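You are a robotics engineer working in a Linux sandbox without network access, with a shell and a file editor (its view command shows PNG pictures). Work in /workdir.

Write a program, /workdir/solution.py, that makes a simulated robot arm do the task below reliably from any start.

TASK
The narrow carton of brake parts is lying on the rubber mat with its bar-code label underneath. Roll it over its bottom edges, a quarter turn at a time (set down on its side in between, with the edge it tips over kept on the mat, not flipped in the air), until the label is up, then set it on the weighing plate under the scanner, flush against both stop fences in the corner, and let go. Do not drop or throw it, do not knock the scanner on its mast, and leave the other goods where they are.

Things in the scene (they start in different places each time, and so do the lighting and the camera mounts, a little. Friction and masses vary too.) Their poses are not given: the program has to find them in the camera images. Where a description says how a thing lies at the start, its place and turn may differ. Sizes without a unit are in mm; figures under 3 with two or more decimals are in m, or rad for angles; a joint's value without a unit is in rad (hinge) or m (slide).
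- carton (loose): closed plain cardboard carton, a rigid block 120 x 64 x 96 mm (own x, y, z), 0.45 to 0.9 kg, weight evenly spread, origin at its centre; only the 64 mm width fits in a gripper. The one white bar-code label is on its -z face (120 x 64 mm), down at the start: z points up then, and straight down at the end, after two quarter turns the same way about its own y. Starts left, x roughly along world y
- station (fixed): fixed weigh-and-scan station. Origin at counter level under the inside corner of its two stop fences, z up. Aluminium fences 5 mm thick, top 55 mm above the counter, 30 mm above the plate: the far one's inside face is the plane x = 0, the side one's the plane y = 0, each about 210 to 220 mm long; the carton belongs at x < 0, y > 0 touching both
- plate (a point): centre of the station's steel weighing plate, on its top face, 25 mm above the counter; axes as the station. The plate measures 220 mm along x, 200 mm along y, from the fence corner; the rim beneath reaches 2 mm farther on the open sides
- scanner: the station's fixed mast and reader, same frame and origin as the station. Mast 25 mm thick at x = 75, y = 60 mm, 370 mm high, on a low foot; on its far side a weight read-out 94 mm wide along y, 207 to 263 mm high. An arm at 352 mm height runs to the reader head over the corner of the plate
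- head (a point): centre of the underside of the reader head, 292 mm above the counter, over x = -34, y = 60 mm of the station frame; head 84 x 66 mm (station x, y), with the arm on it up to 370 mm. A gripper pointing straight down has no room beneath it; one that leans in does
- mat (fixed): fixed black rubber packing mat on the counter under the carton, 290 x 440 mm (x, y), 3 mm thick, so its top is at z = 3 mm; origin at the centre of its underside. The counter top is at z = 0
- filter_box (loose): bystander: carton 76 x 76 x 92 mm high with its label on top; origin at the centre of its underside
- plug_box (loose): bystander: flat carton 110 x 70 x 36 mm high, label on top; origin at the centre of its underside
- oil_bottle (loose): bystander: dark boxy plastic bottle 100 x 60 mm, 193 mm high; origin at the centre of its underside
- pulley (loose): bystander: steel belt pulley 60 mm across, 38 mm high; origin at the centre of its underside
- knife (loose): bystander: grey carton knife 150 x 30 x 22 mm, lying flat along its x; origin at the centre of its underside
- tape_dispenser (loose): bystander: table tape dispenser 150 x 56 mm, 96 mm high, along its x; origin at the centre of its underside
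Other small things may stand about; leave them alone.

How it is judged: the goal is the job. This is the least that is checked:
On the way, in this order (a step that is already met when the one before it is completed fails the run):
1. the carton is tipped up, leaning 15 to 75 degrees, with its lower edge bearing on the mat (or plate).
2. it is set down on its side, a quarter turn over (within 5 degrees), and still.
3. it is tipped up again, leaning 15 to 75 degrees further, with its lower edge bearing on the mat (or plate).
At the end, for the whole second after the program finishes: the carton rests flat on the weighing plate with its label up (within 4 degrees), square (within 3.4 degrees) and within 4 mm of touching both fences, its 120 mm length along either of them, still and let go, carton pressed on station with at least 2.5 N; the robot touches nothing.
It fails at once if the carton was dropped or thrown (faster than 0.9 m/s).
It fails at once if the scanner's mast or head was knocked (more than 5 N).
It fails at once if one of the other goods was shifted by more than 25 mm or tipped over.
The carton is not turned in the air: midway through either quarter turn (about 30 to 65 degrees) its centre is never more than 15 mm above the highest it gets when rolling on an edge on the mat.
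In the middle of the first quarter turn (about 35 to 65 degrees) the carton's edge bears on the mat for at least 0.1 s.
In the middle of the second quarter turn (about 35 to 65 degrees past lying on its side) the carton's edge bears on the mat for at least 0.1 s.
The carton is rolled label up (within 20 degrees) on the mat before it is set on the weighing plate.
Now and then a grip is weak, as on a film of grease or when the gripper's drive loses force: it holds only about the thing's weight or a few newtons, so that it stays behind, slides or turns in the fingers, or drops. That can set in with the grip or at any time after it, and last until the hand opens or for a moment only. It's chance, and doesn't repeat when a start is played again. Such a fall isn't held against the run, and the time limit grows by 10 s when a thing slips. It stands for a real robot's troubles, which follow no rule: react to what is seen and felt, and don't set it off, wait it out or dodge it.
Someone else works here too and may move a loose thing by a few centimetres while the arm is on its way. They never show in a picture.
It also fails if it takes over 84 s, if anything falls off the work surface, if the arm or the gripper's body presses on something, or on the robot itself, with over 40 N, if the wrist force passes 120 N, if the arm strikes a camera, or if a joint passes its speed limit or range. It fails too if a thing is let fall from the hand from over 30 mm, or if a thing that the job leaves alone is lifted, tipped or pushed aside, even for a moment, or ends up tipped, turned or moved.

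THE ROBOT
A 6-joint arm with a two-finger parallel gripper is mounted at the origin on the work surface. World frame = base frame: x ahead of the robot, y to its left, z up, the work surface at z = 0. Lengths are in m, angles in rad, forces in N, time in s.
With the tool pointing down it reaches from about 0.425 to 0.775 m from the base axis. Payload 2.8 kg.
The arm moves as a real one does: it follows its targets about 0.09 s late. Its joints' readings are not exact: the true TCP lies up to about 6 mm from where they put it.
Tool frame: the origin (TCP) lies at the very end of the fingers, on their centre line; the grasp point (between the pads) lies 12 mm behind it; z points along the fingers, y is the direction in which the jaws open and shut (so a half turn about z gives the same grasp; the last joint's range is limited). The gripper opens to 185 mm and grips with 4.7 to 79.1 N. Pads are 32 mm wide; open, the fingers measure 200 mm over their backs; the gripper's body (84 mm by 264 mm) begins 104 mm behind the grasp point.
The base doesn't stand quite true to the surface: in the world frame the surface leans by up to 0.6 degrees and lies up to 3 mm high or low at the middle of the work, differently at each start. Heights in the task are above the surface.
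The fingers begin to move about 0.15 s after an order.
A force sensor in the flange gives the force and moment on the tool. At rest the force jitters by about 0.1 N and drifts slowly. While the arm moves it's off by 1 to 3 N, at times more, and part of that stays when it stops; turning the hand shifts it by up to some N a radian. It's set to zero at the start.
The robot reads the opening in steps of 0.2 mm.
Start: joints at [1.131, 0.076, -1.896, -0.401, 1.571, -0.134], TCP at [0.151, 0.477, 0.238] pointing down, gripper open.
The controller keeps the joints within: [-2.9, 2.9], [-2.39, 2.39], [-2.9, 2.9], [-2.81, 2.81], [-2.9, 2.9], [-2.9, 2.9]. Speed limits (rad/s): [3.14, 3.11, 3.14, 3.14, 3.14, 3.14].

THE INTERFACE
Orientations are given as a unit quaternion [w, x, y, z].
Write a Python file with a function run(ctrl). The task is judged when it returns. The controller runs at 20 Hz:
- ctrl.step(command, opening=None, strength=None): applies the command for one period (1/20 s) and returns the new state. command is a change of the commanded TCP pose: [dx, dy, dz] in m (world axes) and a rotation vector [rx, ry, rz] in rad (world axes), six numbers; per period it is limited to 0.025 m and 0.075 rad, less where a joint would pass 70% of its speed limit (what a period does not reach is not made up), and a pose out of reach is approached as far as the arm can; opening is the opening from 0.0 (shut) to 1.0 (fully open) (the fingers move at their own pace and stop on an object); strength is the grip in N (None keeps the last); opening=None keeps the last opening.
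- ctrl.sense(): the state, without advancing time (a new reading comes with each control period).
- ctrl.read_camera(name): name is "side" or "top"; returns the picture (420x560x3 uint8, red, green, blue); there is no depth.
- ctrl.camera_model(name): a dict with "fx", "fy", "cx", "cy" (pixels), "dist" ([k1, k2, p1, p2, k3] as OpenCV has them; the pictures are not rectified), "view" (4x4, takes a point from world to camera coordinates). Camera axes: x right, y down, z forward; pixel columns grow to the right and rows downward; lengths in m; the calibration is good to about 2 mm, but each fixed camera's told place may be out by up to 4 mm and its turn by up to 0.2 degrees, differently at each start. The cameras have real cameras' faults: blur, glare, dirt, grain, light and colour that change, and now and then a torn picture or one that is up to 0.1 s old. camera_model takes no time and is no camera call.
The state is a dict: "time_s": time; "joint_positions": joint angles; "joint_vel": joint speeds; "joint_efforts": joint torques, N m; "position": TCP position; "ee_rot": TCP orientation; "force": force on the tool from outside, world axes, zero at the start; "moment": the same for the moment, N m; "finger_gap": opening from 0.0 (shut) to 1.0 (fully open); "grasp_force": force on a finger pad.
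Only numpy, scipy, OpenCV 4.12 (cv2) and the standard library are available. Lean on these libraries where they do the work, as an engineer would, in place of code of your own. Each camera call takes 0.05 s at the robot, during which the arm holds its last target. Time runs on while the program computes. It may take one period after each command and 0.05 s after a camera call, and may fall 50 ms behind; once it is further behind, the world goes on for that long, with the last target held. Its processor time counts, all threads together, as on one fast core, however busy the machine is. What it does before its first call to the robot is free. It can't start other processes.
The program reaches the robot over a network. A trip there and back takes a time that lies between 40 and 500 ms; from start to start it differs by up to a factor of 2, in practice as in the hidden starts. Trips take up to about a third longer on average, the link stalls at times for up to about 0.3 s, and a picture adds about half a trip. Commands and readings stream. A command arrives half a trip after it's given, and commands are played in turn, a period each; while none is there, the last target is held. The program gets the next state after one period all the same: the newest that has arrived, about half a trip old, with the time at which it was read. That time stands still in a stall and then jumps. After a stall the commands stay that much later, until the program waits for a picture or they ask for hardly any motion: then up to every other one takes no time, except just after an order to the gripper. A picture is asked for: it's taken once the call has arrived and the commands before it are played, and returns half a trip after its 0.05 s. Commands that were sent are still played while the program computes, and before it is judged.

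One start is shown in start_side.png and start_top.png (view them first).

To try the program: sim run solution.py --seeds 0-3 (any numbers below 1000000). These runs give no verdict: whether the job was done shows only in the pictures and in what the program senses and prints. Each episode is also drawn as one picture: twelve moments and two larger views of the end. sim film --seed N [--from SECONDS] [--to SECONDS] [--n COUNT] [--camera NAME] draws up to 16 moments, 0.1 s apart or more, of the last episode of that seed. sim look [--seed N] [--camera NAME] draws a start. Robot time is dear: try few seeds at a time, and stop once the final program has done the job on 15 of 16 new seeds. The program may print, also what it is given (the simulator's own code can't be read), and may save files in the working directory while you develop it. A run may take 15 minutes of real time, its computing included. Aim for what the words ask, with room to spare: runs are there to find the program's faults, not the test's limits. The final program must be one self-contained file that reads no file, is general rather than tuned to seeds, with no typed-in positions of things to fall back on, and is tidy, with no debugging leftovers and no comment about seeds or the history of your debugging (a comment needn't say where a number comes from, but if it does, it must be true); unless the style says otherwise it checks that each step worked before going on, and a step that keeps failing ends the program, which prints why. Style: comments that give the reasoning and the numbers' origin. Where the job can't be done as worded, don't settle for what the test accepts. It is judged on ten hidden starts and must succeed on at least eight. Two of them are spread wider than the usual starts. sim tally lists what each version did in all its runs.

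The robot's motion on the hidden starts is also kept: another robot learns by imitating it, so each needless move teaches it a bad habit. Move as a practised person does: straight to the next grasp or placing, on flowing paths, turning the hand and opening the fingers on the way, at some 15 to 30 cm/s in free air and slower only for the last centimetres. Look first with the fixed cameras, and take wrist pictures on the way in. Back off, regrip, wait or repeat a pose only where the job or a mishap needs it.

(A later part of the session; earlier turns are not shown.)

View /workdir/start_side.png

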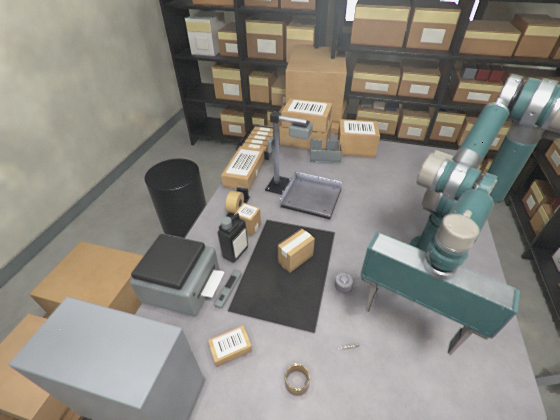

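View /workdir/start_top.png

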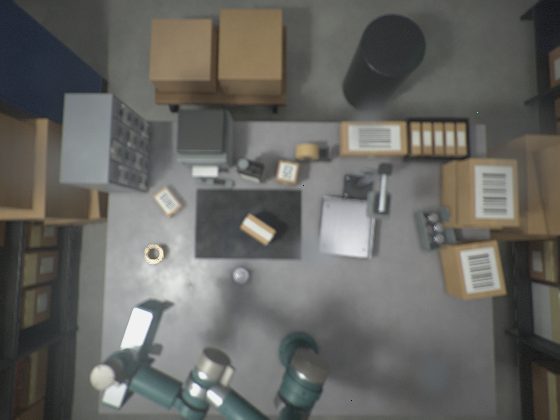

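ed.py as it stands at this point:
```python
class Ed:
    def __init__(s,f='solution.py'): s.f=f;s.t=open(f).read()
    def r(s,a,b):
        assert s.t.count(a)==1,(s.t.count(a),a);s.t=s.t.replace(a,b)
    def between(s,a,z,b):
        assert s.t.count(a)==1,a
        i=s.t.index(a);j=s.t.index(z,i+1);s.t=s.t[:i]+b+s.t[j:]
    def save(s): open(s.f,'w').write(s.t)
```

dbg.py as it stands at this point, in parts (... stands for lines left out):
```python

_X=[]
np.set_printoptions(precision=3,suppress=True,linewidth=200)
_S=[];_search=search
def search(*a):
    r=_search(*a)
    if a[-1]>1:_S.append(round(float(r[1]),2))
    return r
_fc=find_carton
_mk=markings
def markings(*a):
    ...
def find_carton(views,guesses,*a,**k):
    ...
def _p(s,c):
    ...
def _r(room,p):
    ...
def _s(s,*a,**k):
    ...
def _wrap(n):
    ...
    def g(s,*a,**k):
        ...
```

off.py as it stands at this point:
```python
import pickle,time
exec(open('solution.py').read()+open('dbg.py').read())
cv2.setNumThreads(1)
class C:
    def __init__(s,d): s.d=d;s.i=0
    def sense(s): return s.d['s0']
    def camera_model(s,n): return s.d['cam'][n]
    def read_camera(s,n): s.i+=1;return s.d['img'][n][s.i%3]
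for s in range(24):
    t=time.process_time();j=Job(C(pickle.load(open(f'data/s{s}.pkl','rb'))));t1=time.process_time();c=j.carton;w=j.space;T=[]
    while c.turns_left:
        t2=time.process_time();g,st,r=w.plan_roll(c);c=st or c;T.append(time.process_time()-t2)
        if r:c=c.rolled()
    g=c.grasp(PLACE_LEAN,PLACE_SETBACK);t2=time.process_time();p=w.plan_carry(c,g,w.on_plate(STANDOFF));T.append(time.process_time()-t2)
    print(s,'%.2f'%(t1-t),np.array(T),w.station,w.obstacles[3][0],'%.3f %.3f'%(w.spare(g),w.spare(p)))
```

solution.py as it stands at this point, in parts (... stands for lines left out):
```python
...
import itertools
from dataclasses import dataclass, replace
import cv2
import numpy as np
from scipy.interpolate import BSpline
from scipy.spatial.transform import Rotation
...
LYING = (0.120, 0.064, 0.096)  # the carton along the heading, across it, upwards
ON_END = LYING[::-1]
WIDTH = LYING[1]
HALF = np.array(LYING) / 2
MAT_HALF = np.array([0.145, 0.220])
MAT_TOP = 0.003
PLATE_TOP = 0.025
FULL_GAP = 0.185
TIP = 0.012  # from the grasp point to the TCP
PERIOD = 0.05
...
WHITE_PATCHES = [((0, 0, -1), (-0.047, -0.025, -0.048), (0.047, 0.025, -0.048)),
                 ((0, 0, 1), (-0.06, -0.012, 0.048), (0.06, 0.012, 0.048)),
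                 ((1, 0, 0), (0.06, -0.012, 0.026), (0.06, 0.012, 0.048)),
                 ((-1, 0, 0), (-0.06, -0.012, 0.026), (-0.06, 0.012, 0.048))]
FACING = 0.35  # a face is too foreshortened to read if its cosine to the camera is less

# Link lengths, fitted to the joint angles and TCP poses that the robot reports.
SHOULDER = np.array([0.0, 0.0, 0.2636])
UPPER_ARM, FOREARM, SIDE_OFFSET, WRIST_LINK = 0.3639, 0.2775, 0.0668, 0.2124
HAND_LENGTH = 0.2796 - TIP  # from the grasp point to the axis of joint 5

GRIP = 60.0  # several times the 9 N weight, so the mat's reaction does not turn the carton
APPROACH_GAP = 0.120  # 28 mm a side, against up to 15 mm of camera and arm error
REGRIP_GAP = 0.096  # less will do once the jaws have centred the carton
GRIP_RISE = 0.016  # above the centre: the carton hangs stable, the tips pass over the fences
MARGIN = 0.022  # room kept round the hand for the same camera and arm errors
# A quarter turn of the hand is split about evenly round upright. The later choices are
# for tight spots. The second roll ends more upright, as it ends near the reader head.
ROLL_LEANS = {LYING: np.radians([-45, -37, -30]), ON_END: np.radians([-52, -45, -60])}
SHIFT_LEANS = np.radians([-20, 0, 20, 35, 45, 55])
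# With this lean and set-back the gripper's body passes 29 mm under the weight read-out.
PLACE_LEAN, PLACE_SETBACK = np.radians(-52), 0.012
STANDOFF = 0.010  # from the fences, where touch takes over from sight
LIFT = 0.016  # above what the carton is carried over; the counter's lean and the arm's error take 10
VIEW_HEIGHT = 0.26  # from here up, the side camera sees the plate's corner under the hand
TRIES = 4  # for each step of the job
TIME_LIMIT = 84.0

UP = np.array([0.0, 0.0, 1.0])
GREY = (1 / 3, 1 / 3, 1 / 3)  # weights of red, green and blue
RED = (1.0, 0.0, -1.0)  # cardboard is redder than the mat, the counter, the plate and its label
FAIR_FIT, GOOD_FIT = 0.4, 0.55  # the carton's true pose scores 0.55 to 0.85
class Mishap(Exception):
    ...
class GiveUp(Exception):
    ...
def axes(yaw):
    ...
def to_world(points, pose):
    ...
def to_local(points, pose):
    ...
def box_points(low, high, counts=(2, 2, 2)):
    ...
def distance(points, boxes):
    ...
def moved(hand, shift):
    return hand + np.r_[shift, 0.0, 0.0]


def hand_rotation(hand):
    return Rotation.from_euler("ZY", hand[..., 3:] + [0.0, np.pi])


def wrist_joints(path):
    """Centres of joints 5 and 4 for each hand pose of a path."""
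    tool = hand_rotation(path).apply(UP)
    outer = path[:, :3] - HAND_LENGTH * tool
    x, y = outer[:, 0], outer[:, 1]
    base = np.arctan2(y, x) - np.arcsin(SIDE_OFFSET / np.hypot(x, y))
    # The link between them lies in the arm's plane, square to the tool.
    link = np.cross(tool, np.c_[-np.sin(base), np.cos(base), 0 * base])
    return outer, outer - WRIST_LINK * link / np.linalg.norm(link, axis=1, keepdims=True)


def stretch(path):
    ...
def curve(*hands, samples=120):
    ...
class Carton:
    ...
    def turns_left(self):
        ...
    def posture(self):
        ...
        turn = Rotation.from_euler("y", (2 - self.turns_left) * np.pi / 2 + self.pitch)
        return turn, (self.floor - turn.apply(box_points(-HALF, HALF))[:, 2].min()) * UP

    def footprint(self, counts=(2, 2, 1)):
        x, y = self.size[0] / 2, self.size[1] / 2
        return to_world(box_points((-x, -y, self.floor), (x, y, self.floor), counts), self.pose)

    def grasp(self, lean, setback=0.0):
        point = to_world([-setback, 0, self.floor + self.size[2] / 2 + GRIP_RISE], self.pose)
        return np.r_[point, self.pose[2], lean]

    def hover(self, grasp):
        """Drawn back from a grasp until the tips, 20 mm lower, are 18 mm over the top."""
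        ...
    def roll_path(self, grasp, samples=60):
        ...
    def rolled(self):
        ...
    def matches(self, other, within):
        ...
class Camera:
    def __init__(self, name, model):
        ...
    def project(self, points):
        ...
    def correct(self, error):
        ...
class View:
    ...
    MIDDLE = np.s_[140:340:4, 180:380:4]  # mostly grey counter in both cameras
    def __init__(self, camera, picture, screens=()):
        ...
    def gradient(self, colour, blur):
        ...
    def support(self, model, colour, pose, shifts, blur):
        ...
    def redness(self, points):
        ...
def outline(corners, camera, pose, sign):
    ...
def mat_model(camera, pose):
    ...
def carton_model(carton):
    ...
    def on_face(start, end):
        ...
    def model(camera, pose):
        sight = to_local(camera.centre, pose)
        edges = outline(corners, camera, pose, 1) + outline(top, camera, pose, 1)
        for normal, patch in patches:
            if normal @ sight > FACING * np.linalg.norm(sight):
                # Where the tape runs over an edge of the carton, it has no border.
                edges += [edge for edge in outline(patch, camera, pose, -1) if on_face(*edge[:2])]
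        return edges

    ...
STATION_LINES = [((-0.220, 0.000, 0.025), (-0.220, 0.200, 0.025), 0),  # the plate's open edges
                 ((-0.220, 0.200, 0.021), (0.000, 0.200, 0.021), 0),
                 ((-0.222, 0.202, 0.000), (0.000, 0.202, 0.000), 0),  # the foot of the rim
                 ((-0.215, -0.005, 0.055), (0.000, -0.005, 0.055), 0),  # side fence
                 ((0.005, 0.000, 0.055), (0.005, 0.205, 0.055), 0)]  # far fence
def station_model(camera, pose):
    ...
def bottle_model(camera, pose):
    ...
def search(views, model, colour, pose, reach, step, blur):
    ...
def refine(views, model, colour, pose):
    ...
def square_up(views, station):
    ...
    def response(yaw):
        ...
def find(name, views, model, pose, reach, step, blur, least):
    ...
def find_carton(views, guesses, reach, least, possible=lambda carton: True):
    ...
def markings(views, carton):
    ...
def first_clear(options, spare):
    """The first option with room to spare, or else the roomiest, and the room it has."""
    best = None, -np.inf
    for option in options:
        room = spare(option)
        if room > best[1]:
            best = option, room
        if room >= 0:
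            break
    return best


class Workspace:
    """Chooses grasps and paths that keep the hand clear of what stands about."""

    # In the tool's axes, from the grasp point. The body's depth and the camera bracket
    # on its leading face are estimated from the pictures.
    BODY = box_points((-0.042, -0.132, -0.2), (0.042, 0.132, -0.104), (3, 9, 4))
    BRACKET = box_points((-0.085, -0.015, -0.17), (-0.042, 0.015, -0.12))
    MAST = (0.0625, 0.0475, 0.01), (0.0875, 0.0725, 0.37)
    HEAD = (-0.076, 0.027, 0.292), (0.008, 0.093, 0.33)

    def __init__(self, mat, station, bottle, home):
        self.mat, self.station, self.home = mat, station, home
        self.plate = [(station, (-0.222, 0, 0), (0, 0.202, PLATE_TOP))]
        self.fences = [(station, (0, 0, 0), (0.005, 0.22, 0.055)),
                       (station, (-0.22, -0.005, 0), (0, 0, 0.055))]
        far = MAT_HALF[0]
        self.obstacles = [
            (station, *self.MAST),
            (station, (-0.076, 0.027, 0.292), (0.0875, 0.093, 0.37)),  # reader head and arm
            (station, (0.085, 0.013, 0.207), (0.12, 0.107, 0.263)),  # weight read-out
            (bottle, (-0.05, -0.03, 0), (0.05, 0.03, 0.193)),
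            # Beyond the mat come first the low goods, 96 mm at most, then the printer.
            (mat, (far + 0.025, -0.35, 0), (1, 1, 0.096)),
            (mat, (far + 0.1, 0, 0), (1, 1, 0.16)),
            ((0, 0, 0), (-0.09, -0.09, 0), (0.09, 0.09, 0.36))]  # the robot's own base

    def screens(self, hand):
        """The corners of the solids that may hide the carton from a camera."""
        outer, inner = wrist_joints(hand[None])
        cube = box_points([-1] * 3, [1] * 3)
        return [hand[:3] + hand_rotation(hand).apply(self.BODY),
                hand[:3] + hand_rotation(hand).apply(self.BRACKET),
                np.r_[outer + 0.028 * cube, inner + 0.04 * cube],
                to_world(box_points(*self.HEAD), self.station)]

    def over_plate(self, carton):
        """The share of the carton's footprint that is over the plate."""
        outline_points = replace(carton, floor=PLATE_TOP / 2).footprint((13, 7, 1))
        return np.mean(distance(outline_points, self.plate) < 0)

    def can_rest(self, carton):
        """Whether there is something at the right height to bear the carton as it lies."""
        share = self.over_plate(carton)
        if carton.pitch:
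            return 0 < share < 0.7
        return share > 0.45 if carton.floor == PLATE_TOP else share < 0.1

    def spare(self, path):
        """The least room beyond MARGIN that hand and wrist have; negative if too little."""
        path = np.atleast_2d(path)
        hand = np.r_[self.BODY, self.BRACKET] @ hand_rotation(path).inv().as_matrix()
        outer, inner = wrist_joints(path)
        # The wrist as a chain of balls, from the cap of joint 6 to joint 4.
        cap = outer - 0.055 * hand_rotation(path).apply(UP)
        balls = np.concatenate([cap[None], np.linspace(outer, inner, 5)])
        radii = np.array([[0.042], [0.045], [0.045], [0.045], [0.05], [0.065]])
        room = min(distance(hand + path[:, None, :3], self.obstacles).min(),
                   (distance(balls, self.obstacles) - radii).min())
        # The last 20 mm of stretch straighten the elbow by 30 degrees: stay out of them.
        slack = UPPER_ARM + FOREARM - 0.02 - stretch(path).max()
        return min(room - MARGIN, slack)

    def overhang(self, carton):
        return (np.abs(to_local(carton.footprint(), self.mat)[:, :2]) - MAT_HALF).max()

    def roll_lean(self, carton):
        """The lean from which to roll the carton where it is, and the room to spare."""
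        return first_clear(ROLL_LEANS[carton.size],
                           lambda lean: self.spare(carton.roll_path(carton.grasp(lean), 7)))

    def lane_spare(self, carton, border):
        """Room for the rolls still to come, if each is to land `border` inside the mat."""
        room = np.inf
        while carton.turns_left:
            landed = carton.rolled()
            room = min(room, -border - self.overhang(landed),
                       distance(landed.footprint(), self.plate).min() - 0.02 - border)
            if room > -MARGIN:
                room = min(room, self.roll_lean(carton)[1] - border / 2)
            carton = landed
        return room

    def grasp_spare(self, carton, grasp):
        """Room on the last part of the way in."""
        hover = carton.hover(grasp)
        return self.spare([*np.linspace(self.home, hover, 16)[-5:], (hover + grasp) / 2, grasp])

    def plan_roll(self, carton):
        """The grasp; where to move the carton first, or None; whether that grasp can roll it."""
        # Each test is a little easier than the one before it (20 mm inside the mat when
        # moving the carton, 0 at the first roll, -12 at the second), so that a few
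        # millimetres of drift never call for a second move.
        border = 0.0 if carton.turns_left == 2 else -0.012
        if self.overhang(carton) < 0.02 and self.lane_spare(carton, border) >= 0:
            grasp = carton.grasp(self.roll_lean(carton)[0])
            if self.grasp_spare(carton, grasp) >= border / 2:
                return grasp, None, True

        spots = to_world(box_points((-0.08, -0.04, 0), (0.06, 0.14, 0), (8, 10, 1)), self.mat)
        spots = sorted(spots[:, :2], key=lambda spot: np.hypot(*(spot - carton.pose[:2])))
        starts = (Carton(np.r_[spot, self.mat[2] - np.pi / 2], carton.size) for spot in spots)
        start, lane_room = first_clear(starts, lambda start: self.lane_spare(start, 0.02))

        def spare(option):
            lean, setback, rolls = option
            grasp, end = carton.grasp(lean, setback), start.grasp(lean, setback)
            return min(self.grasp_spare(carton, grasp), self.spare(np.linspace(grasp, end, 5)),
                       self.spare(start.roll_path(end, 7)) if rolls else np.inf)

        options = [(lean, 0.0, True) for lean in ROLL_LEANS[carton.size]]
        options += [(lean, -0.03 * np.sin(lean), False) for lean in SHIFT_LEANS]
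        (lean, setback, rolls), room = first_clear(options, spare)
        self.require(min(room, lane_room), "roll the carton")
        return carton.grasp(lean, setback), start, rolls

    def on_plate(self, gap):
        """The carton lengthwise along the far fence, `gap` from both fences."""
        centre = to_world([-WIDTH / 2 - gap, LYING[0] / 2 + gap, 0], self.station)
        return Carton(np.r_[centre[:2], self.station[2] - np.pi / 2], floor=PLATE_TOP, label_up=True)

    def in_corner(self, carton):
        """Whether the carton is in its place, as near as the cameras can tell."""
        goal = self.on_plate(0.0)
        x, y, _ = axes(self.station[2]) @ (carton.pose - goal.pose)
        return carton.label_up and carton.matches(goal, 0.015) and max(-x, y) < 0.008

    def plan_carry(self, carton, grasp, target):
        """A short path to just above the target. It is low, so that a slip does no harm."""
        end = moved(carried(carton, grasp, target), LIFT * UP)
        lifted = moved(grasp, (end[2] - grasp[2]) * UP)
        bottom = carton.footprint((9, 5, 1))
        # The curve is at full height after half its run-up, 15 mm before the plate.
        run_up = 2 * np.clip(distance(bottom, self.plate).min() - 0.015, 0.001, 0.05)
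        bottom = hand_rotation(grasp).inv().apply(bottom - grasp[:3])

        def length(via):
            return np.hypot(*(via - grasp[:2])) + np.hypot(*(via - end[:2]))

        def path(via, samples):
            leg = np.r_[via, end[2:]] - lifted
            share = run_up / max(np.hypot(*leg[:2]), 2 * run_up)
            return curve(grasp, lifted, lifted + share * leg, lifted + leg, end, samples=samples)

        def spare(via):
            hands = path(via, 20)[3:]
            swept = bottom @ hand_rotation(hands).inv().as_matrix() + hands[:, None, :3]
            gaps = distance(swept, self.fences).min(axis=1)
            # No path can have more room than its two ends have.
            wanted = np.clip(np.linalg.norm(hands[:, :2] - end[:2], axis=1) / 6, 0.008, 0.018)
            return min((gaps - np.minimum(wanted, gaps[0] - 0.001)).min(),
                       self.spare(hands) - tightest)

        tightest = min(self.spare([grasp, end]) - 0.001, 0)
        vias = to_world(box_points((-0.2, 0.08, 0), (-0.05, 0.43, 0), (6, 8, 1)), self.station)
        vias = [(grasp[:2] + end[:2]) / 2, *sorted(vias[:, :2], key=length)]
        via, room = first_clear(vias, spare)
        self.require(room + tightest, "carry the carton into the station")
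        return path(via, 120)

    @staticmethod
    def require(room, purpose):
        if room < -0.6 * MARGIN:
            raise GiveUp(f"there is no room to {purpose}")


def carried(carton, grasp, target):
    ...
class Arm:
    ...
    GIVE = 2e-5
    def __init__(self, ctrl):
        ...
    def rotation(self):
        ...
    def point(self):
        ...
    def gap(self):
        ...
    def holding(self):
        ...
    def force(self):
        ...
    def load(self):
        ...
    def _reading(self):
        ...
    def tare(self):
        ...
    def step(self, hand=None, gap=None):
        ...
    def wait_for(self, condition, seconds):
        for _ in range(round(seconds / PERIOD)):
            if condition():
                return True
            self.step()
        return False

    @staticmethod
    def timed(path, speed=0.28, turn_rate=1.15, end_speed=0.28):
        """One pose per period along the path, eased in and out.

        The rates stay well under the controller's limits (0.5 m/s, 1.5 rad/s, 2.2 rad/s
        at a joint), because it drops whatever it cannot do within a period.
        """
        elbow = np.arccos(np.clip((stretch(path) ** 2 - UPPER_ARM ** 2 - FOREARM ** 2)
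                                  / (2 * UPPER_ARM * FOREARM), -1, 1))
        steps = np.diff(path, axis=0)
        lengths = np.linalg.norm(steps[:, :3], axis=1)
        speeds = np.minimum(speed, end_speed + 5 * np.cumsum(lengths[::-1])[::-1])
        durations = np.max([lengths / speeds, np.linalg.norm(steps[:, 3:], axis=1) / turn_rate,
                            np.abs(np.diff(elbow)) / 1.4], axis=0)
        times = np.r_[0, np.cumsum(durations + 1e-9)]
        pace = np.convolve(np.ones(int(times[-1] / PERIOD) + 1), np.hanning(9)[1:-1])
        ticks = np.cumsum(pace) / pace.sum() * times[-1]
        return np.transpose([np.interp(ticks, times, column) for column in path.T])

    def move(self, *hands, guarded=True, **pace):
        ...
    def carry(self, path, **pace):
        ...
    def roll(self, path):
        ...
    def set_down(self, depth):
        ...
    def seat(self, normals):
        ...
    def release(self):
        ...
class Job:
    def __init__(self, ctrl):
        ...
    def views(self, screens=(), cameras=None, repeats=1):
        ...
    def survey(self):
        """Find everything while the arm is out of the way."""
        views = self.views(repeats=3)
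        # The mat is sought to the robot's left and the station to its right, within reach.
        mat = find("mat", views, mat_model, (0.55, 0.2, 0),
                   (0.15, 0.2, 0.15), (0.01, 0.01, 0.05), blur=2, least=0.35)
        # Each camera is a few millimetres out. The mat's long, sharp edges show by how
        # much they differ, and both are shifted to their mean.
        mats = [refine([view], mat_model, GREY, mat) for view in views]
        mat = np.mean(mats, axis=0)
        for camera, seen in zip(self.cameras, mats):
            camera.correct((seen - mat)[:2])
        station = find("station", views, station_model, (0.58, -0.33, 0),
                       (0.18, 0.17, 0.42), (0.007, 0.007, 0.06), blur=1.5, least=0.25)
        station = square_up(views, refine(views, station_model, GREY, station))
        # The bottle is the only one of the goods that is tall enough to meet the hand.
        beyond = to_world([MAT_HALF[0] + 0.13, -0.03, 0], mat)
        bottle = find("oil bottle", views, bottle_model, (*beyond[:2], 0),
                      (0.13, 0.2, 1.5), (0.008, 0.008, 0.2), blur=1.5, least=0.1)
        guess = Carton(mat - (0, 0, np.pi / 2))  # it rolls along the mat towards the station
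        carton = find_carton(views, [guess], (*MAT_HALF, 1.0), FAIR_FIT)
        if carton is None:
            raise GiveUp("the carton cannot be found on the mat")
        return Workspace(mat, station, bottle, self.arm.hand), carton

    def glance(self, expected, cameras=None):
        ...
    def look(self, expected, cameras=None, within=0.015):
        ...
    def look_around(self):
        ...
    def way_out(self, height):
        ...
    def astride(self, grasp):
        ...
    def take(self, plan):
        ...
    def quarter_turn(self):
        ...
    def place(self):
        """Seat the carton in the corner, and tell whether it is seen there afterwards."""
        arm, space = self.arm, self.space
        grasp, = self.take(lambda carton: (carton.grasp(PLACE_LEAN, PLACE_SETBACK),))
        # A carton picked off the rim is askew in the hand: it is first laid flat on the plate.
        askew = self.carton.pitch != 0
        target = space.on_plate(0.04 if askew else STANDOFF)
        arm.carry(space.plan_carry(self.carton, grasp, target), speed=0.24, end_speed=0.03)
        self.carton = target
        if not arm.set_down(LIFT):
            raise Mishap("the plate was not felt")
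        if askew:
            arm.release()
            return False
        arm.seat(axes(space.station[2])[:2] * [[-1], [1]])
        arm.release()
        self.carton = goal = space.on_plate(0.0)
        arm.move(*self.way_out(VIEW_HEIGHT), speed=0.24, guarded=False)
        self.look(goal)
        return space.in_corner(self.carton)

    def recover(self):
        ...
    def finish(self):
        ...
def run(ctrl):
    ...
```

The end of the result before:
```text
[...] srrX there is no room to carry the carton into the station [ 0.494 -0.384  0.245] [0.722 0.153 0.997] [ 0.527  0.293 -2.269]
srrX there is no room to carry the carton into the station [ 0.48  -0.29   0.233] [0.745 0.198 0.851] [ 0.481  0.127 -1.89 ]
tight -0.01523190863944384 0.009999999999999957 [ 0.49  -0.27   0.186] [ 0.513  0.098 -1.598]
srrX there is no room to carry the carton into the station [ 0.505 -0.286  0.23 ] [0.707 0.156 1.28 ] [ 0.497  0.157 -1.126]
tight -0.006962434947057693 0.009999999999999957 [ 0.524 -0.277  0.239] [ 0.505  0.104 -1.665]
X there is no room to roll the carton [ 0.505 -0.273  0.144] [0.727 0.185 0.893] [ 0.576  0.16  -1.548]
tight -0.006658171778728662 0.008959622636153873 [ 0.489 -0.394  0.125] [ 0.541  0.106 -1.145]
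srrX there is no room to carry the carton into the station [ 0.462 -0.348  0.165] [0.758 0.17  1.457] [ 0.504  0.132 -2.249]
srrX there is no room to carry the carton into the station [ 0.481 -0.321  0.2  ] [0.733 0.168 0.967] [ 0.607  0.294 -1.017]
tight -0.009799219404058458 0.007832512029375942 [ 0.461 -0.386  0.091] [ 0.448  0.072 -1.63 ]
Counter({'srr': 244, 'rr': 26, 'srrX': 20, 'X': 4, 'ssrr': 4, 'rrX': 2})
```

```bash
cd /workdir; python3 - <<'E'
from ed import Ed
e=Ed()
e.r("        edges = outline(corners, camera, pose, 1) + outline(top, camera, pose, 1)\n","        edges = outline(corners, camera, pose, 1)\n        if not carton.label_up:  # the label leaves too little of the top to show\n            edges += outline(top, camera, pose, 1)\n")
e.r("def grasp(self, lean, setback=0.0):","def grasp(self, lean, setback=0.0, rise=GRIP_RISE):")
e.r("self.size[2] / 2 + GRIP_RISE]","self.size[2] / 2 + rise]")
e.between("        def spare(option):","    def on_plate",'''        def spare(option):
            hold, rolls = option
            grasp, end = carton.grasp(*hold), start.grasp(*hold)
            return min(self.grasp_spare(carton, grasp), self.spare(np.linspace(grasp, end, 5)),
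                       self.spare(start.roll_path(end, 7)) if rolls else np.inf)

        # Best is one grasp for moving and rolling. Failing that, take the carton high up
        # and towards one end, which keeps the gripper's wide body furthest from trouble.
        options = [((lean,), True) for lean in ROLL_LEANS[carton.size]]
        options += [((lean, -0.04 * np.sin(lean), 0.028), False) for lean in SHIFT_LEANS]
        (hold, rolls), room = first_clear(options, spare)
        self.require(min(room, lane_room), "roll the carton")
        return carton.grasp(*hold), start, rolls

''')
e.r(''',
            ((0, 0, 0), (-0.09, -0.09, 0), (0.09, 0.09, 0.36))]  # the robot's own base''',']')
e.between("        # The last 20 mm","    def overhang",'''        # The last 20 mm of stretch straighten the elbow by 30 degrees: stay out of them.
        reach = stretch(path)
        return min(room - MARGIN, UPPER_ARM + FOREARM - 0.02 - reach.max(), reach.min() - FOLDED)

''')
e.r("HAND_LENGTH = ","FOLDED = 0.16  # XX\nHAND_LENGTH = ")
e.save()
E
cat > fold.py <<'E'

def run(ctrl):
    a=Arm(ctrl);H=lambda x:np.array([x,-.26,.10,.2-np.pi/2,PLACE_LEAN])
    a.step(gap=.06);u=moved(H(.48),[0,.1,.12]);m=np.array([.45,.3,.25,-1.5,-.6]);a.move(m,u,u,H(.48),guarded=False)
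    for x in np.arange(.47,.365,-.01):
        a.move(H(x),guarded=False,speed=.05);[a.step() for _ in range(3)]
        err=(a.point-a.hand[:3])*1e3
        print(round(x,2),stretch(a.hand[None]).round(3),err.round(1),a.state['joint_positions'].round(2),a.state['joint_efforts'].round(1))
        if np.abs(err).max()>6:break
E
cat solution.py fold.py > e2.py; sim run e2.py --seeds 1; OMP_NUM_THREADS=1 python3 - < mc.txt
```

```text
seed 1: stopped at 8.88 s: the arm or the gripper's body pressed on something with over 40 N (8.88 s)
  peaks (forces smoothed over 0.04 s; joint_speed as a share of its limit): {'wrist_N': 2.43, 'joint_speed': 0.62}
  printed:
    0.47 [0.266] [0.5 0.4 1.1] [-0.28  1.12 -2.33 -2.41  0.8  -2.27] [ -4.6 -20.8  -4.3  -8.   -0.2  -0.7]
    0.46 [0.258] [0.  0.4 0.5] [-0.29  1.13 -2.36 -2.46  0.8  -2.28] [ -4.6 -20.9  -4.8  -8.   -0.2  -0.7]
    0.45 [0.249] [0.  0.4 0.5] [-0.29  1.15 -2.39 -2.51  0.8  -2.29] [ -4.7 -20.7  -5.3  -8.   -0.2  -0.7]
    0.44 [0.242] [0.  0.4 0.5] [-0.3   1.17 -2.42 -2.57  0.81 -2.3 ] [ -4.6 -20.5  -6.   -7.9  -0.2  -0.7]
    0.43 [0.234] [0.  0.4 0.5] [-0.31  1.19 -2.45 -2.62  0.81 -2.3 ] [ -4.6 -20.3  -6.7  -8.   -0.2  -0.7]
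    0.42 [0.226] [0.  0.4 0.4] [-0.32  1.22 -2.47 -2.68  0.82 -2.31] [ -4.6 -20.1  -7.4  -7.9  -0.2  -0.7]
    0.41 [0.219] [0.  0.4 0.4] [-0.32  1.25 -2.5  -2.74  0.82 -2.32] [ -4.6 -20.   -8.   -7.9  -0.2  -0.7]
seed 1 drawn, picture: /workdir/pics/film_43_1.png
1 run
srrX there is no room to carry the carton into the station [ 0.463 -0.265  0.25 ] [0.758 0.162 1.475] [ 0.588  0.326 -1.598]
srrX there is no room to carry the carton into the station [ 0.469 -0.385  0.231] [0.714 0.218 1.34 ] [ 0.488  0.237 -1.116]
tight -0.005124446167281721 0.009946462289309668 [ 0.463 -0.342  0.136] [ 0.508  0.132 -1.569]
srrX there is no room to carry the carton into the station [ 0.478 -0.362  0.222] [0.731 0.222 1.014] [ 0.561  0.241 -1.278]
tight 0.0035958674341964314 0.0012923331857158783 [ 0.518 -0.395  0.244] [ 0.503  0.109 -1.155]
tight -0.014767505544784648 0.007805165891997172 [ 0.486 -0.38   0.212] [ 0.467  0.07  -1.592]
tight -0.013766671049804946 0.00999999999999997 [ 0.477 -0.308  0.206] [ 0.457  0.077 -1.584]
tight -0.010661290072512875 0.009999999999999957 [ 0.473 -0.303  0.188] [ 0.435  0.074 -1.534]
tight -0.006252736063894704 0.009999999999999936 [ 0.472 -0.317  0.14 ] [ 0.497  0.073 -1.537]
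tight -0.005743391193352074 0.009999999999999901 [ 0.613 -0.416  0.008] [ 0.497  0.088 -1.601]
tight -0.008595672529614018 0.007588157424671853 [ 0.48  -0.359  0.185] [ 0.52   0.086 -1.54 ]
X there is no room to roll the carton [ 0.48  -0.389  0.026] [0.72  0.177 1.498] [ 0.602  0.142 -1.343]
tight -0.009441210781519355 0.009922300105719909 [ 0.481 -0.321  0.2  ] [ 0.51   0.074 -1.587]
Counter({'srr': 263, 'rr': 30, 'srrX': 3, 'ssrr': 3, 'X': 1})
```

View /workdir/pics/film_43_1.png

```bash
cd /workdir; python3 - <<'E'
from ed import Ed
e=Ed()
e.r("def curve(",'''def wrist_fold(path):
    """How far joint 4 is bent: the angle from the forearm to the wrist link."""
    outer, inner = wrist_joints(path)

    def in_plane(points):
        """From the shoulder in the arm's plane, as complex numbers: outward + i upward."""
        outward = np.sqrt((points[:, :2] ** 2).sum(axis=1) - SIDE_OFFSET ** 2)
        return outward + 1j * (points[:, 2] - SHOULDER[2])

    outer, inner = in_plane(outer), in_plane(inner)
    cosine = (FOREARM ** 2 + abs(inner) ** 2 - UPPER_ARM ** 2) / (2 * FOREARM * abs(inner))
    return np.angle((outer - inner) / inner) + np.arccos(np.clip(cosine, -1, 1))


def curve(''');e.save()
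import pickle,glob
from solution import *
np.set_printoptions(precision=2,suppress=True,linewidth=200)
print(wrist_fold(np.array([[x,-.26,.10,.2-np.pi/2,PLACE_LEAN] for x in(.47,.41,.4)])))
for f in glob.glob('data/run*.pkl'):
    q=np.array([s['joint_positions'] for s in pickle.load(open(f,'rb'))['L']]);print(f,q.min(0),q.max(0))
for lean,sb in((-52,.012),(-45,.025),(-38,.036),(-30,.044),(-25,.044)):
    print(lean,sb)
    for yaw in(-.2,0,.2,.27):
        o=[]
        for y in(-.25,-.41):
          for x in(.44,.46,.48,.5,.52):
            w=Workspace(np.array([.515,.211,0]),np.array([x,y,yaw]),(1,1,0),None);g=w.on_plate(.01).grasp(np.radians(lean),sb);o.append(wrist_fold(g[None])[0])
        w=Workspace(np.array([.515,.211,0]),np.array([.6,-.35,0]),(1,1,0),None)
        print(yaw,np.array(o),round(w.spare(w.on_plate(0).grasp(np.radians(lean),sb))+MARGIN,3),round(w.spare(moved(w.on_plate(.01).grasp(np.radians(lean),sb),LIFT*UP))+MARGIN,3))
E
```

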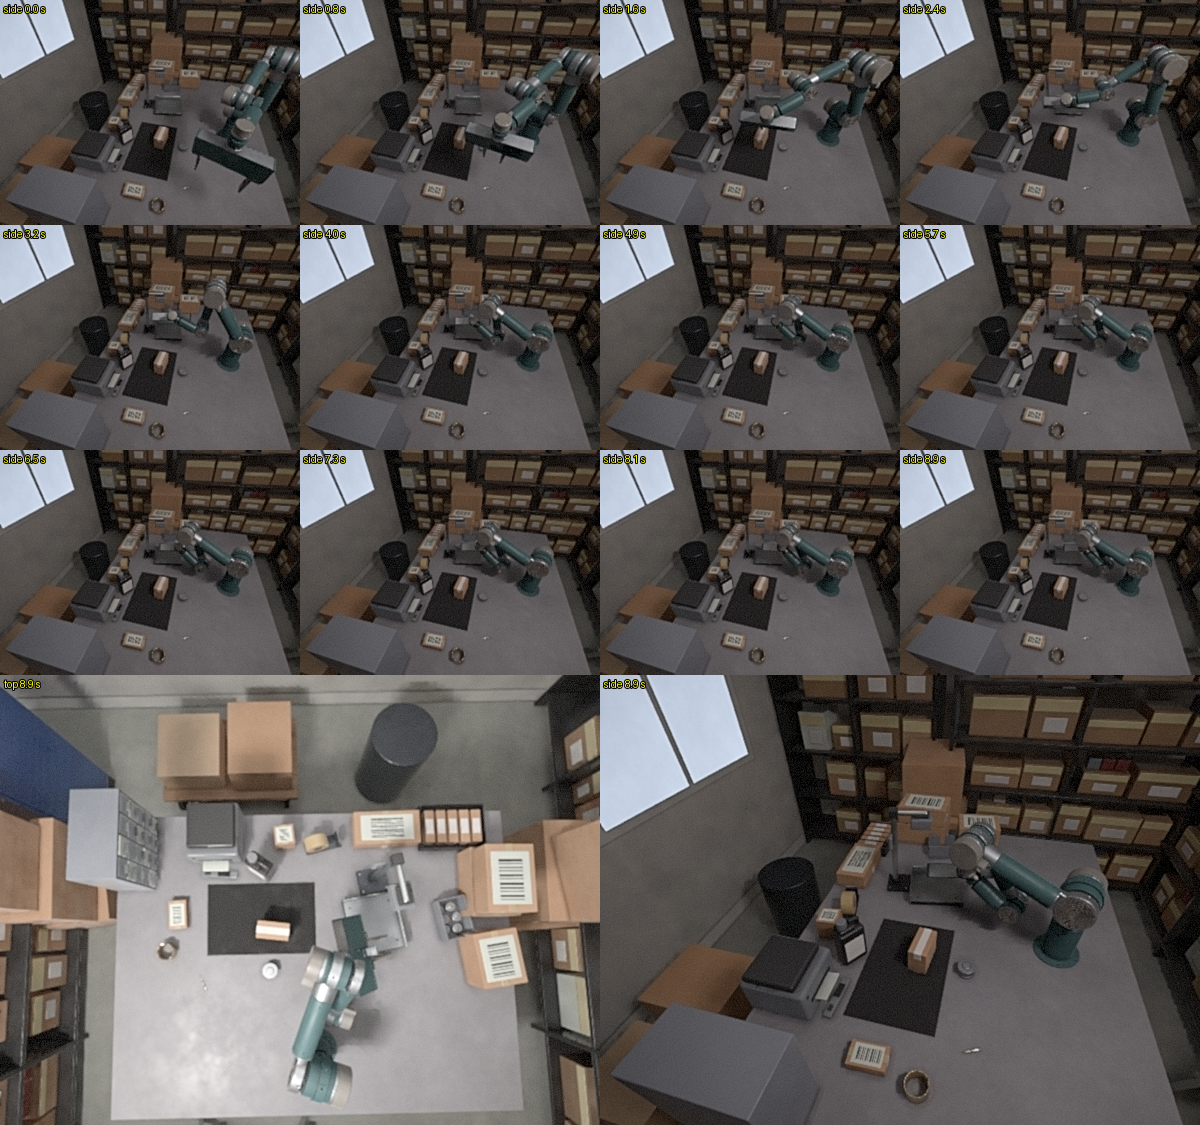

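```text
[2.41 2.75 2.81]
data/run4.pkl [-0.34  0.08 -2.49 -1.43  0.66 -1.99] [ 1.13  0.86 -0.87  0.53  2.35 -0.13]
data/run30.pkl [-0.31  0.07 -2.32 -2.05  0.67 -2.04] [ 1.13  1.09 -1.27 -0.02  2.33 -0.13]
data/run31.pkl [-0.33  0.08 -2.23 -1.95  0.67 -2.  ] [ 1.13  1.07 -0.97  0.21  2.47 -0.13]
data/run3.pkl [-0.35  0.08 -2.27 -1.4   0.67 -1.99] [ 1.13  0.9  -1.15  0.25  2.34 -0.13]
data/run33.pkl [-0.43  0.08 -2.55 -2.54  0.67 -2.31] [ 1.13  1.29 -0.83  0.54  2.29 -0.13]
data/run15.pkl [-0.31 -0.03 -2.64 -1.89  0.66 -2.01] [ 1.13  1.04 -1.22  0.04  2.53 -0.13]
data/run11.pkl [-0.36  0.08 -2.26 -1.75  0.67 -1.98] [ 1.13  0.93 -0.77  0.24  2.58 -0.13]
data/run1.pkl [-0.36  0.08 -2.35 -2.    0.67 -2.16] [ 1.13  1.06 -1.3   0.1   2.19 -0.13]
data/run32.pkl [-0.33  0.08 -2.47 -2.19  0.66 -1.96] [ 1.13  1.09 -0.74  0.57  2.34 -0.13]
data/run0.pkl [-0.28  0.08 -2.26 -1.26  0.66 -1.97] [ 1.13  0.92 -0.84  0.42  2.35 -0.13]
data/run5.pkl [-0.28  0.08 -2.53 -2.3   0.67 -2.1 ] [ 1.13  1.08 -1.34  0.11  2.3  -0.13]
data/run6.pkl [-0.26  0.08 -2.37 -1.62  0.66 -1.91] [ 1.13  0.95 -0.71  0.53  2.36 -0.13]
data/run22.pkl [-0.17  0.08 -2.17 -1.36  0.57 -2.31] [ 1.13  0.91 -1.62 -0.08  2.21 -0.13]
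data/run2.pkl [-0.32  0.08 -2.26 -1.76  0.67 -2.08] [ 1.13  1.04 -1.02  0.17  2.35 -0.13]
-52 0.012
-0.2 [1.21 1.15 1.09 1.03 0.98 1.92 1.82 1.73 1.64 1.55] 0.03 0.031
0 [2.   1.89 1.79 1.7  1.63 2.49 2.38 2.28 2.19 2.09] 0.03 0.031
0.2 [2.84 2.68 2.54 2.41 2.3  2.89 2.78 2.68 2.59 2.5 ] 0.03 0.031
0.27 [3.06 2.9  2.75 2.62 2.5  2.99 2.89 2.79 2.7  2.61] 0.03 0.031
-45 0.025
-0.2 [1.23 1.17 1.11 1.06 1.01 1.79 1.7  1.61 1.53 1.45] 0.026 0.032
0 [1.89 1.79 1.7  1.62 1.55 2.33 2.23 2.12 2.03 1.94] 0.026 0.032
0.2 [2.7  2.53 2.38 2.25 2.14 2.76 2.65 2.54 2.44 2.35] 0.026 0.032
0.27 [2.97 2.77 2.61 2.47 2.35 2.87 2.76 2.66 2.56 2.46] 0.026 0.032
-38 0.036
-0.2 [1.24 1.19 1.13 1.08 1.03 1.68 1.59 1.51 1.44 1.37] 0.022 0.03
0 [1.79 1.7  1.62 1.54 1.48 2.15 2.05 1.96 1.87 1.79] 0.022 0.03
0.2 [2.52 2.35 2.2  2.09 1.98 2.58 2.46 2.35 2.25 2.16] 0.022 0.03
0.27 [2.81 2.59 2.42 2.29 2.17 2.7  2.58 2.47 2.37 2.28] 0.022 0.03
-30 0.044
-0.2 [1.26 1.2  1.15 1.1  1.05 1.55 1.48 1.41 1.34 1.28] 0.014 0.023
0 [1.68 1.6  1.53 1.47 1.4  1.93 1.84 1.76 1.69 1.61] 0.014 0.023
0.2 [2.26 2.11 1.99 1.89 1.8  2.29 2.18 2.09 2.   1.92] 0.014 0.023
0.27 [2.51 2.31 2.17 2.05 1.95 2.4  2.29 2.19 2.1  2.02] 0.014 0.023
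-25 0.044
-0.2 [1.27 1.22 1.17 1.12 1.07 1.47 1.41 1.35 1.29 1.23] 0.007 0.013
0 [1.62 1.55 1.48 1.42 1.36 1.78 1.71 1.64 1.57 1.5 ] 0.007 0.013
0.2 [2.08 1.96 1.86 1.77 1.69 2.08 1.99 1.91 1.83 1.76] 0.007 0.013
0.27 [2.27 2.12 2.   1.9  1.81 2.16 2.07 1.99 1.91 1.84] 0.007 0.013
```

```bash
cd /workdir; python3 - <<'E'
from ed import Ed
e=Ed()
e.between("def wrist_joints","def curve(",'''class Skeleton:
    """Where the arm's joints are for each hand pose of a path."""

    def __init__(self, path):
        tool = hand_rotation(path).apply(UP)
        self.joint5 = path[:, :3] - HAND_LENGTH * tool
        self.cap = self.joint5 - 0.055 * tool  # the housing of joint 6, behind joint 5
        x, y, _ = self.joint5.T
        base = np.arctan2(y, x) - np.arcsin(SIDE_OFFSET / np.hypot(x, y))
        side = np.c_[-np.sin(base), np.cos(base), 0 * base]
        # The wrist link lies parallel to the arm's plane and square to the tool.
        link = np.cross(tool, side)
        link /= np.linalg.norm(link, axis=1, keepdims=True)
        self.joint4 = self.joint5 - WRIST_LINK * link
        self.forearm_end = self.joint4 - SIDE_OFFSET * side
        # Upper arm and forearm make a triangle over the line from the shoulder to there.
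        line = self.forearm_end - SHOULDER
        self.stretch = np.linalg.norm(line, axis=1)
        line /= self.stretch[:, None]
        along = (self.stretch ** 2 + UPPER_ARM ** 2 - FOREARM ** 2) / (2 * self.stretch)
        height = np.sqrt(np.maximum(UPPER_ARM ** 2 - along ** 2, 0))
        upper_arm = along[:, None] * line + height[:, None] * np.cross(line, side)
        self.elbow = SHOULDER + upper_arm
        forearm = (self.forearm_end - self.elbow) / FOREARM
        self.elbow_angle = np.arccos(np.clip((forearm * upper_arm).sum(axis=1) / UPPER_ARM, -1, 1))
        self.wrist_angle = np.arccos(np.clip((forearm * link).sum(axis=1), -1, 1))


''')
e.r("outer, inner = wrist_joints(hand[None])","arm = Skeleton(hand[None])")
e.r("outer + 0.028 * cube, inner + 0.04 * cube","arm.joint5 + 0.028 * cube, arm.joint4 + 0.04 * cube")
e.between("        elbow = np.arccos(np.clip((stretch","        steps =","")
e.r("np.diff(elbow)","np.diff(Skeleton(path).elbow_angle)")
e.save()
from solution import *
np.set_printoptions(precision=3,suppress=True,linewidth=200)
def f(P):
    k=Skeleton(P);fa=np.linspace(k.elbow,k.forearm_end,20)
    loc=np.einsum('knj,nji->kni',fa-P[:,:3],hand_rotation(P).as_matrix())
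    print(k.wrist_angle,k.elbow_angle,distance(loc,[((0,0,0),(-.042,-.132,-.2),(.042,.132,-.104))]).min(0),np.linalg.norm(fa-k.cap,axis=2).min(0),np.linalg.norm(fa-k.joint5,axis=2).min(0),k.joint4[-1])
f(np.array([[x,-.26,.10,.2-np.pi/2,PLACE_LEAN] for x in(.47,.44,.41,.4)]))
f(np.array([[x,-.23,.10,.2-np.pi/2,-.66] for x in(.47,.44,.41,.4)]))
E
```

```text
[2.415 2.572 2.748 2.811] [2.329 2.416 2.498 2.524] [0.067 0.059 0.048 0.044] [0.154 0.133 0.114 0.109] [0.156 0.133 0.106 0.096] [0.19  0.005 0.149]
[2.027 2.174 2.35  2.417] [2.419 2.522 2.624 2.658] [0.088 0.086 0.082 0.08 ] [0.196 0.177 0.152 0.142] [0.202 0.187 0.165 0.156] [0.184 0.001 0.23 ]
```

```bash
cd /workdir; python3 - <<'E'
import pickle
from solution import *
np.set_printoptions(precision=3,suppress=True,linewidth=200)
for s in(2,3,9,10,14,22,23):
    d=pickle.load(open(f'data/s{s}.pkl','rb'));V=[View(Camera(n,d['cam'][n]),d['img'][n][0]) for n in('top','side')];R=[]
    for a in(.03,.035,.04,.045):
        for h in np.arange(.08,.16,.01):
            m=lambda c,p:outline(box_points((-a,-a,0),(a,a,h)),c,p,1);p,_=search(V,m,RED,(.25,-.12,.8),(.08,.08,.4),(.006,.006,.13),1.5);R.append((*search(V,m,RED,p,(.006,.006,.1),(.002,.002,.05),.8)[::-1],a,h))
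    print(s,max(R,key=lambda r:r[0]))
for lean,sb in((-52,.012),(-45,.025),(-38,.038),(-33,.044)):
    for st in((.6,-.4,0),(.6,-.4,.1),(.6,-.4,.2),(.6,-.27,.2),(.52,-.4,0),(.52,-.4,.2),(.52,-.3,.2)):
        w=Workspace(np.array([.515,.211,0]),np.array(st),(1,1,0),None);k=Skeleton(w.on_plate(.005).grasp(np.radians(lean),sb)[None]);print(k.forearm_end[0],end=' ')
    print(lean)
E
```

```text
2 (np.float32(2.608115), array([ 0.268, -0.1  ,  0.85 ]), 0.04, np.float64(0.12999999999999998))
3 (np.float32(2.4375236), array([ 0.258, -0.104,  0.8  ]), 0.04, np.float64(0.12999999999999998))
9 (np.float32(2.4231994), array([ 0.264, -0.1  ,  0.85 ]), 0.04, np.float64(0.12999999999999998))
10 (np.float32(2.3595917), array([ 0.258, -0.104,  0.8  ]), 0.04, np.float64(0.12999999999999998))
14 (np.float32(1.8389556), array([ 0.26 , -0.098,  0.8  ]), 0.04, np.float64(0.13999999999999996))
22 (np.float32(3.7944794), array([ 0.258, -0.104,  0.8  ]), 0.04, np.float64(0.12999999999999998))
23 (np.float32(2.800321), array([ 0.258, -0.106,  0.8  ]), 0.04, np.float64(0.12999999999999998))
[ 0.354 -0.115  0.176] [ 0.336 -0.118  0.152] [ 0.32  -0.124  0.133] [ 0.303 -0.037  0.174] [ 0.279 -0.106  0.166] [ 0.245 -0.114  0.125] [ 0.228 -0.05   0.156] -52
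[ 0.35  -0.119  0.213] [ 0.33  -0.121  0.193] [ 0.311 -0.126  0.176] [ 0.299 -0.042  0.211] [ 0.273 -0.109  0.204] [ 0.236 -0.114  0.168] [ 0.222 -0.053  0.196] -45
[ 0.347 -0.125  0.245] [ 0.326 -0.127  0.229] [ 0.306 -0.13   0.214] [ 0.298 -0.048  0.243] [ 0.27  -0.114  0.238] [ 0.23  -0.118  0.207] [ 0.219 -0.058  0.23 ] -38
[ 0.346 -0.133  0.265] [ 0.325 -0.134  0.251] [ 0.305 -0.137  0.238] [ 0.298 -0.056  0.263] [ 0.269 -0.122  0.258] [ 0.229 -0.123  0.232] [ 0.219 -0.064  0.252] -33
```

```bash
cd /workdir; python3 - <<'E'
from ed import Ed
e=Ed()
e.r("FOLDED = 0.16  # XX\n","")
e.between("# With this lean and set-back","STANDOFF =",'''# Lean and set-back from the centre for placing. With each, the gripper's body passes 19 to
# 30 mm clear of the weight read-out. The more upright ones fold the arm less.
PLACE_HOLDS = [(np.radians(-52), 0.012), (np.radians(-45), 0.027),
               (np.radians(-38), 0.039), (np.radians(-33), 0.044)]
''')
e.r("def __init__(self, mat, station, bottle, home):","def __init__(self, mat, station, tall_things, home):")
e.r("            (bottle, (-0.05, -0.03, 0), (0.05, 0.03, 0.193)),\n","            *tall_things,\n")
e.r("    HEAD = (","    BOTTLE = (-0.05, -0.03, 0), (0.05, 0.03, 0.193)\n    POT = (-0.04, -0.04, 0), (0.04, 0.04, 0.135)  # a wooden pot, measured in the pictures\n    HEAD = (")
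e.r("def search(",'''def pot_model(camera, pose):
    return outline(box_points(*Workspace.POT), camera, pose, 1)


def search(''')
e.r("        guess = Carton(mat -",'''        tall_things = [(bottle, *Workspace.BOTTLE)]
        # A pot may stand between the robot and the station, where the wrist dips low.
        pot, score = search(views, pot_model, RED, (*station[:2] / 2, 0),
                            (0.14, 0.2, 0.75), (0.008, 0.008, 0.25), blur=1.5)
        if score > GOOD_FIT:
            tall_things.append((pot, *Workspace.POT))
        guess = Carton(mat -''')
e.r("Workspace(mat, station, bottle, self","Workspace(mat, station, tall_things, self")
e.r("        # Upper arm and forearm make","        self.motor4 = self.forearm_end - 0.05 * side\n        # Upper arm and forearm make")
e.between("    def spare(self, path):","    def overhang",'''    def spare(self, path):
        """The least room to spare that hand and arm have on a path; negative if too little."""
        path = np.atleast_2d(path)
        arm, to_tool = Skeleton(path), hand_rotation(path).as_matrix()
        hand = np.r_[self.BODY, self.BRACKET] @ to_tool.swapaxes(1, 2) + path[:, None, :3]
        # The links as chains of balls, with radii estimated from the pictures.
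        forearm = np.linspace(arm.elbow, arm.forearm_end, 10, axis=1)
        balls = np.concatenate([forearm, np.linspace(arm.joint5, arm.joint4, 5, axis=1),
                                np.stack([arm.cap, arm.motor4], axis=1)], axis=1)
        radii = np.r_[0.09, [0.046] * 8, 0.055, [0.045] * 4, 0.055, 0.042, 0.055]
        room = min(distance(hand, self.obstacles).min(),
                   (distance(balls, self.obstacles) - radii).min())
        body = [((0, 0, 0), self.BODY[0], self.BODY[-1])]
        own_room = distance((forearm - path[:, None, :3]) @ to_tool, body).min() - 0.046
        return min(room - MARGIN,
                   own_room - 0.016,  # the robot knows its own shape better than the scene's
                   # Joint 4 ends at 2.81, where the wrist folds onto the forearm.
                   (2.6 - arm.wrist_angle.max()) * WRIST_LINK / 2,
                   # The last 20 mm of stretch straighten the elbow by 30 degrees.
                   UPPER_ARM + FOREARM - 0.02 - arm.stretch.max(),
                   arm.stretch.min() - 0.17)  # keeps joint 4 off the upper arm

''')
e.between("    def plan_carry","        end = moved(carried",'''    def plan_place(self, carton):
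        """The grasp, the path to carry the carton along, and where that takes it."""
        # A carton picked off the rim is askew in the hand: it is first laid flat on the plate.
        target = self.on_plate(0.03 if carton.pitch else STANDOFF)
        routes = (self.route(carton, carton.grasp(*hold), target) for hold in PLACE_HOLDS)
        (path, _), room = first_clear(routes, lambda route: route[1])
        self.require(room, "carry the carton into the station")
        return path[0], path, target

    def route(self, carton, grasp, target):
        """A short path to just above the target, and the room it has to spare.

        It is low, so that a slip does no harm, and so it must go round the fences.
        """
''')
e.between("        vias = [(grasp[:2]","    @staticmethod",'''        vias = [(grasp[:2] + end[:2]) / 2, *sorted(vias[:, :2], key=length)]
        via, room = first_clear(vias[:1] if tightest < -MARGIN else vias, spare)
        return path(via, 120), room + tightest

''')
e.r('''            return min((gaps - np.minimum(wanted, gaps[0] - 0.001)).min(),
                       self.spare(hands) - tightest)''','''            room = 2 * (gaps - np.minimum(wanted, gaps[0] - 0.001)).min()  # on MARGIN's scale
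            return room if room < -MARGIN else min(room, self.spare(hands) - tightest)''')
e.between("        grasp, = self.take(","        self.carton = target",'''        _, path, target = self.take(space.plan_place)
        askew = self.carton.pitch != 0
        arm.carry(path, speed=0.24, end_speed=0.03)
''')
e.save()
e=Ed('off.py');e.r("g=c.grasp(PLACE_LEAN,PLACE_SETBACK);t2=time.process_time();p=w.plan_carry(c,g,w.on_plate(STANDOFF))","t2=time.process_time();g,p,_=w.plan_place(c)");e.r("w.station,","np.degrees(g[4]).round(),w.station,");e.save()
e=Ed('mc.txt');e.r("st,b,home)","st,[(b,*Workspace.BOTTLE)]+[((.26,-.1,.8),*Workspace.POT)]*int(st[0]>.56),home)")
e.r("g=c.grasp(PLACE_LEAN,PLACE_SETBACK);P=w.plan_carry(c,g,w.on_plate(STANDOFF))","import time;t=time.time();g,P,T=w.plan_place(c);k+='%.0f'%np.degrees(g[4])+'T'*(time.time()-t>.3);sb=np.hypot(*(g[:2]-c.pose[:2]));J=Job.__new__(Job);J.arm=Arm.__new__(Arm);J.arm.hand=h=carried(c,g,w.on_plate(0));o=w.spare(curve(h,*J.way_out(VIEW_HEIGHT),samples=10))")
e.r(".012*axes","sb*axes");e.r("or f<.006:print('tight',","or f<.006 or o<-.006:print('tight',k,round(o,3),");e.save()
open('dbg.py','a').write('''
_pp=Workspace.plan_place
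def _p2(s,c):
    r=_pp(s,c);print(' place lean %.0f spare %.3f'%(np.degrees(r[0][4]),s.spare(r[1])),s.station,len(s.obstacles));return r
Workspace.plan_place=_p2
''')
E
export OMP_NUM_THREADS=1; python3 - < mc.txt; python3 off.py | sed 's/array//g' | grep -v -E "plan lean|place lean" | cut -c1-75 | paste - -
```

```text
srrX there is no room to carry the carton into the station [ 0.463 -0.265  0.25 ] [0.758 0.162 1.475] [ 0.588  0.326 -1.598]
srrX there is no room to carry the carton into the station [ 0.497 -0.349  0.213] [0.736 0.196 0.775] [ 0.515  0.251 -2.145]
srrX there is no room to carry the carton into the station [ 0.469 -0.385  0.231] [0.714 0.218 1.34 ] [ 0.488  0.237 -1.116]
tight srr-45 -0.012 0.004605470300372866 0.009999999999999995 [ 0.608 -0.324  0.177] [ 0.463  0.099 -1.553]
srrX there is no room to carry the carton into the station [ 0.463 -0.342  0.136] [0.739 0.176 1.246] [ 0.507  0.37  -1.184]
srrX there is no room to carry the carton into the station [ 0.478 -0.362  0.222] [0.731 0.222 1.014] [ 0.561  0.241 -1.278]
tight srr-33T -0.002 -0.008898763777701296 0.009999999999999983 [ 0.468 -0.242  0.165] [ 0.447  0.111 -1.609]
tight srr-45 -0.015 0.0016462044391815922 0.009999999999999972 [ 0.613 -0.341  0.174] [ 0.476  0.073 -1.582]
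tight srr-38 -0.007 0.004095336411421395 0.009999999999999941 [ 0.588 -0.401  0.258] [ 0.477  0.08  -1.604]
rrX there is no room to carry the carton into the station [ 0.518 -0.395  0.244] [0.753 0.22  1.029] [ 0.417  0.306 -1.164]
tight rr-45 -0.007 0.010996791418374688 0.009999999999999955 [ 0.581 -0.309  0.162] [ 0.528  0.094 -1.309]
tight srr-45 -0.01 0.0037835631025863216 0.00999999999999993 [ 0.561 -0.282  0.211] [ 0.515  0.075 -1.548]
srrX there is no room to carry the carton into the station [ 0.486 -0.38   0.212] [0.748 0.186 1.473] [ 0.475  0.268 -1.985]
srrX there is no room to carry the carton into the station [ 0.477 -0.308  0.206] [0.725 0.178 0.836] [ 0.472  0.137 -1.563]
srrX there is no room to carry the carton into the station [ 0.473 -0.303  0.188] [0.756 0.189 0.963] [ 0.417  0.236 -1.36 ]
tight srr-33T -0.002 -0.01296621684292451 0.009999999999999936 [ 0.472 -0.317  0.14 ] [ 0.497  0.073 -1.537]
tight srr-45 -0.016 0.0012284381791301674 0.009999999999999898 [ 0.616 -0.29   0.248] [ 0.478  0.077 -1.595]
tight srr-52 -0.018 0.0011020228074278965 0.009999999999999964 [ 0.581 -0.266  0.123] [ 0.527  0.072 -1.545]
tight rr-45 -0.007 0.008335095116184799 0.009999999999999972 [ 0.614 -0.323  0.164] [ 0.502  0.129 -1.171]
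tight srr-52 -0.016 0.003293699245195833 0.009999999999999938 [ 0.564 -0.266  0.112] [ 0.49   0.075 -1.571]
srrX there is no room to carry the carton into the station [ 0.487 -0.246  0.234] [0.723 0.158 1.148] [ 0.498  0.358 -2.09 ]
tight srr-52 -0.015 0.004122954733568759 0.009999999999999943 [ 0.586 -0.278  0.094] [ 0.513  0.069 -1.605]
tight srr-45 -0.01 0.0016582625900314757 0.009999999999999959 [ 0.577 -0.42   0.053] [ 0.453  0.094 -1.566]
srrX there is no room to carry the carton into the station [ 0.48  -0.359  0.185] [0.746 0.226 1.357] [ 0.54   0.253 -2.119]
tight rr-52T 0.008 -0.006923023831912067 0.009999999999999945 [ 0.534 -0.375  0.242] [ 0.522  0.084 -1.074]
srrX there is no room to carry the carton into the station [ 0.47  -0.384  0.128] [0.757 0.153 0.669] [ 0.561  0.229 -2.063]
tight srr-45 -0.016 0.0016089952717378703 0.009999999999999972 [ 0.595 -0.295  0.232] [ 0.515  0.073 -1.578]
tight rr-52 -0.01 0.007304188407551551 0.009999999999999976 [ 0.611 -0.242  0.155] [ 0.451  0.111 -1.45 ]
X there is no room to roll the carton [ 0.48  -0.389  0.026] [0.72  0.177 1.498] [ 0.602  0.142 -1.343]
tight srr-45 -0.007 0.004683765370554621 0.009999999999999933 [ 0.647 -0.315  0.218] [ 0.521  0.092 -1.547]
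srrX there is no room to carry the carton into the station [ 0.481 -0.321  0.2  ] [0.733 0.168 0.967] [ 0.607  0.294 -1.017]
Counter({'srr-52': 207, 'srr-45': 27, 'rr-52': 19, 'srrX': 12, 'srr-38': 12, 'srr-33T': 6, 'rr-45': 5, 'ssrr-52': 3, 'rr-38': 2, 'srr-45T': 2, 'rr-45T': 1, 'rrX': 1, 'ssrr-45': 1, 'rr-52T': 1, 'X': 1})
Traceback (most recent call last):
  File "/workdir/off.py", line 10, in <module>
    t=time.process_time();j=Job(C(pickle.load(open(f'data/s{s}.pkl','rb'))));t1=time.process_time();c=j.carton;w=j.space;T=[]
                            ~~~^^^^^^^^^^^^^^^^^^^^^^^^^^^^^^^^^^^^^^^^^^^^^
  File "<string>", line 846, in __init__
  File "<string>", line 878, in survey
TypeError: search() got an unexpected keyword argument 'blur'
```

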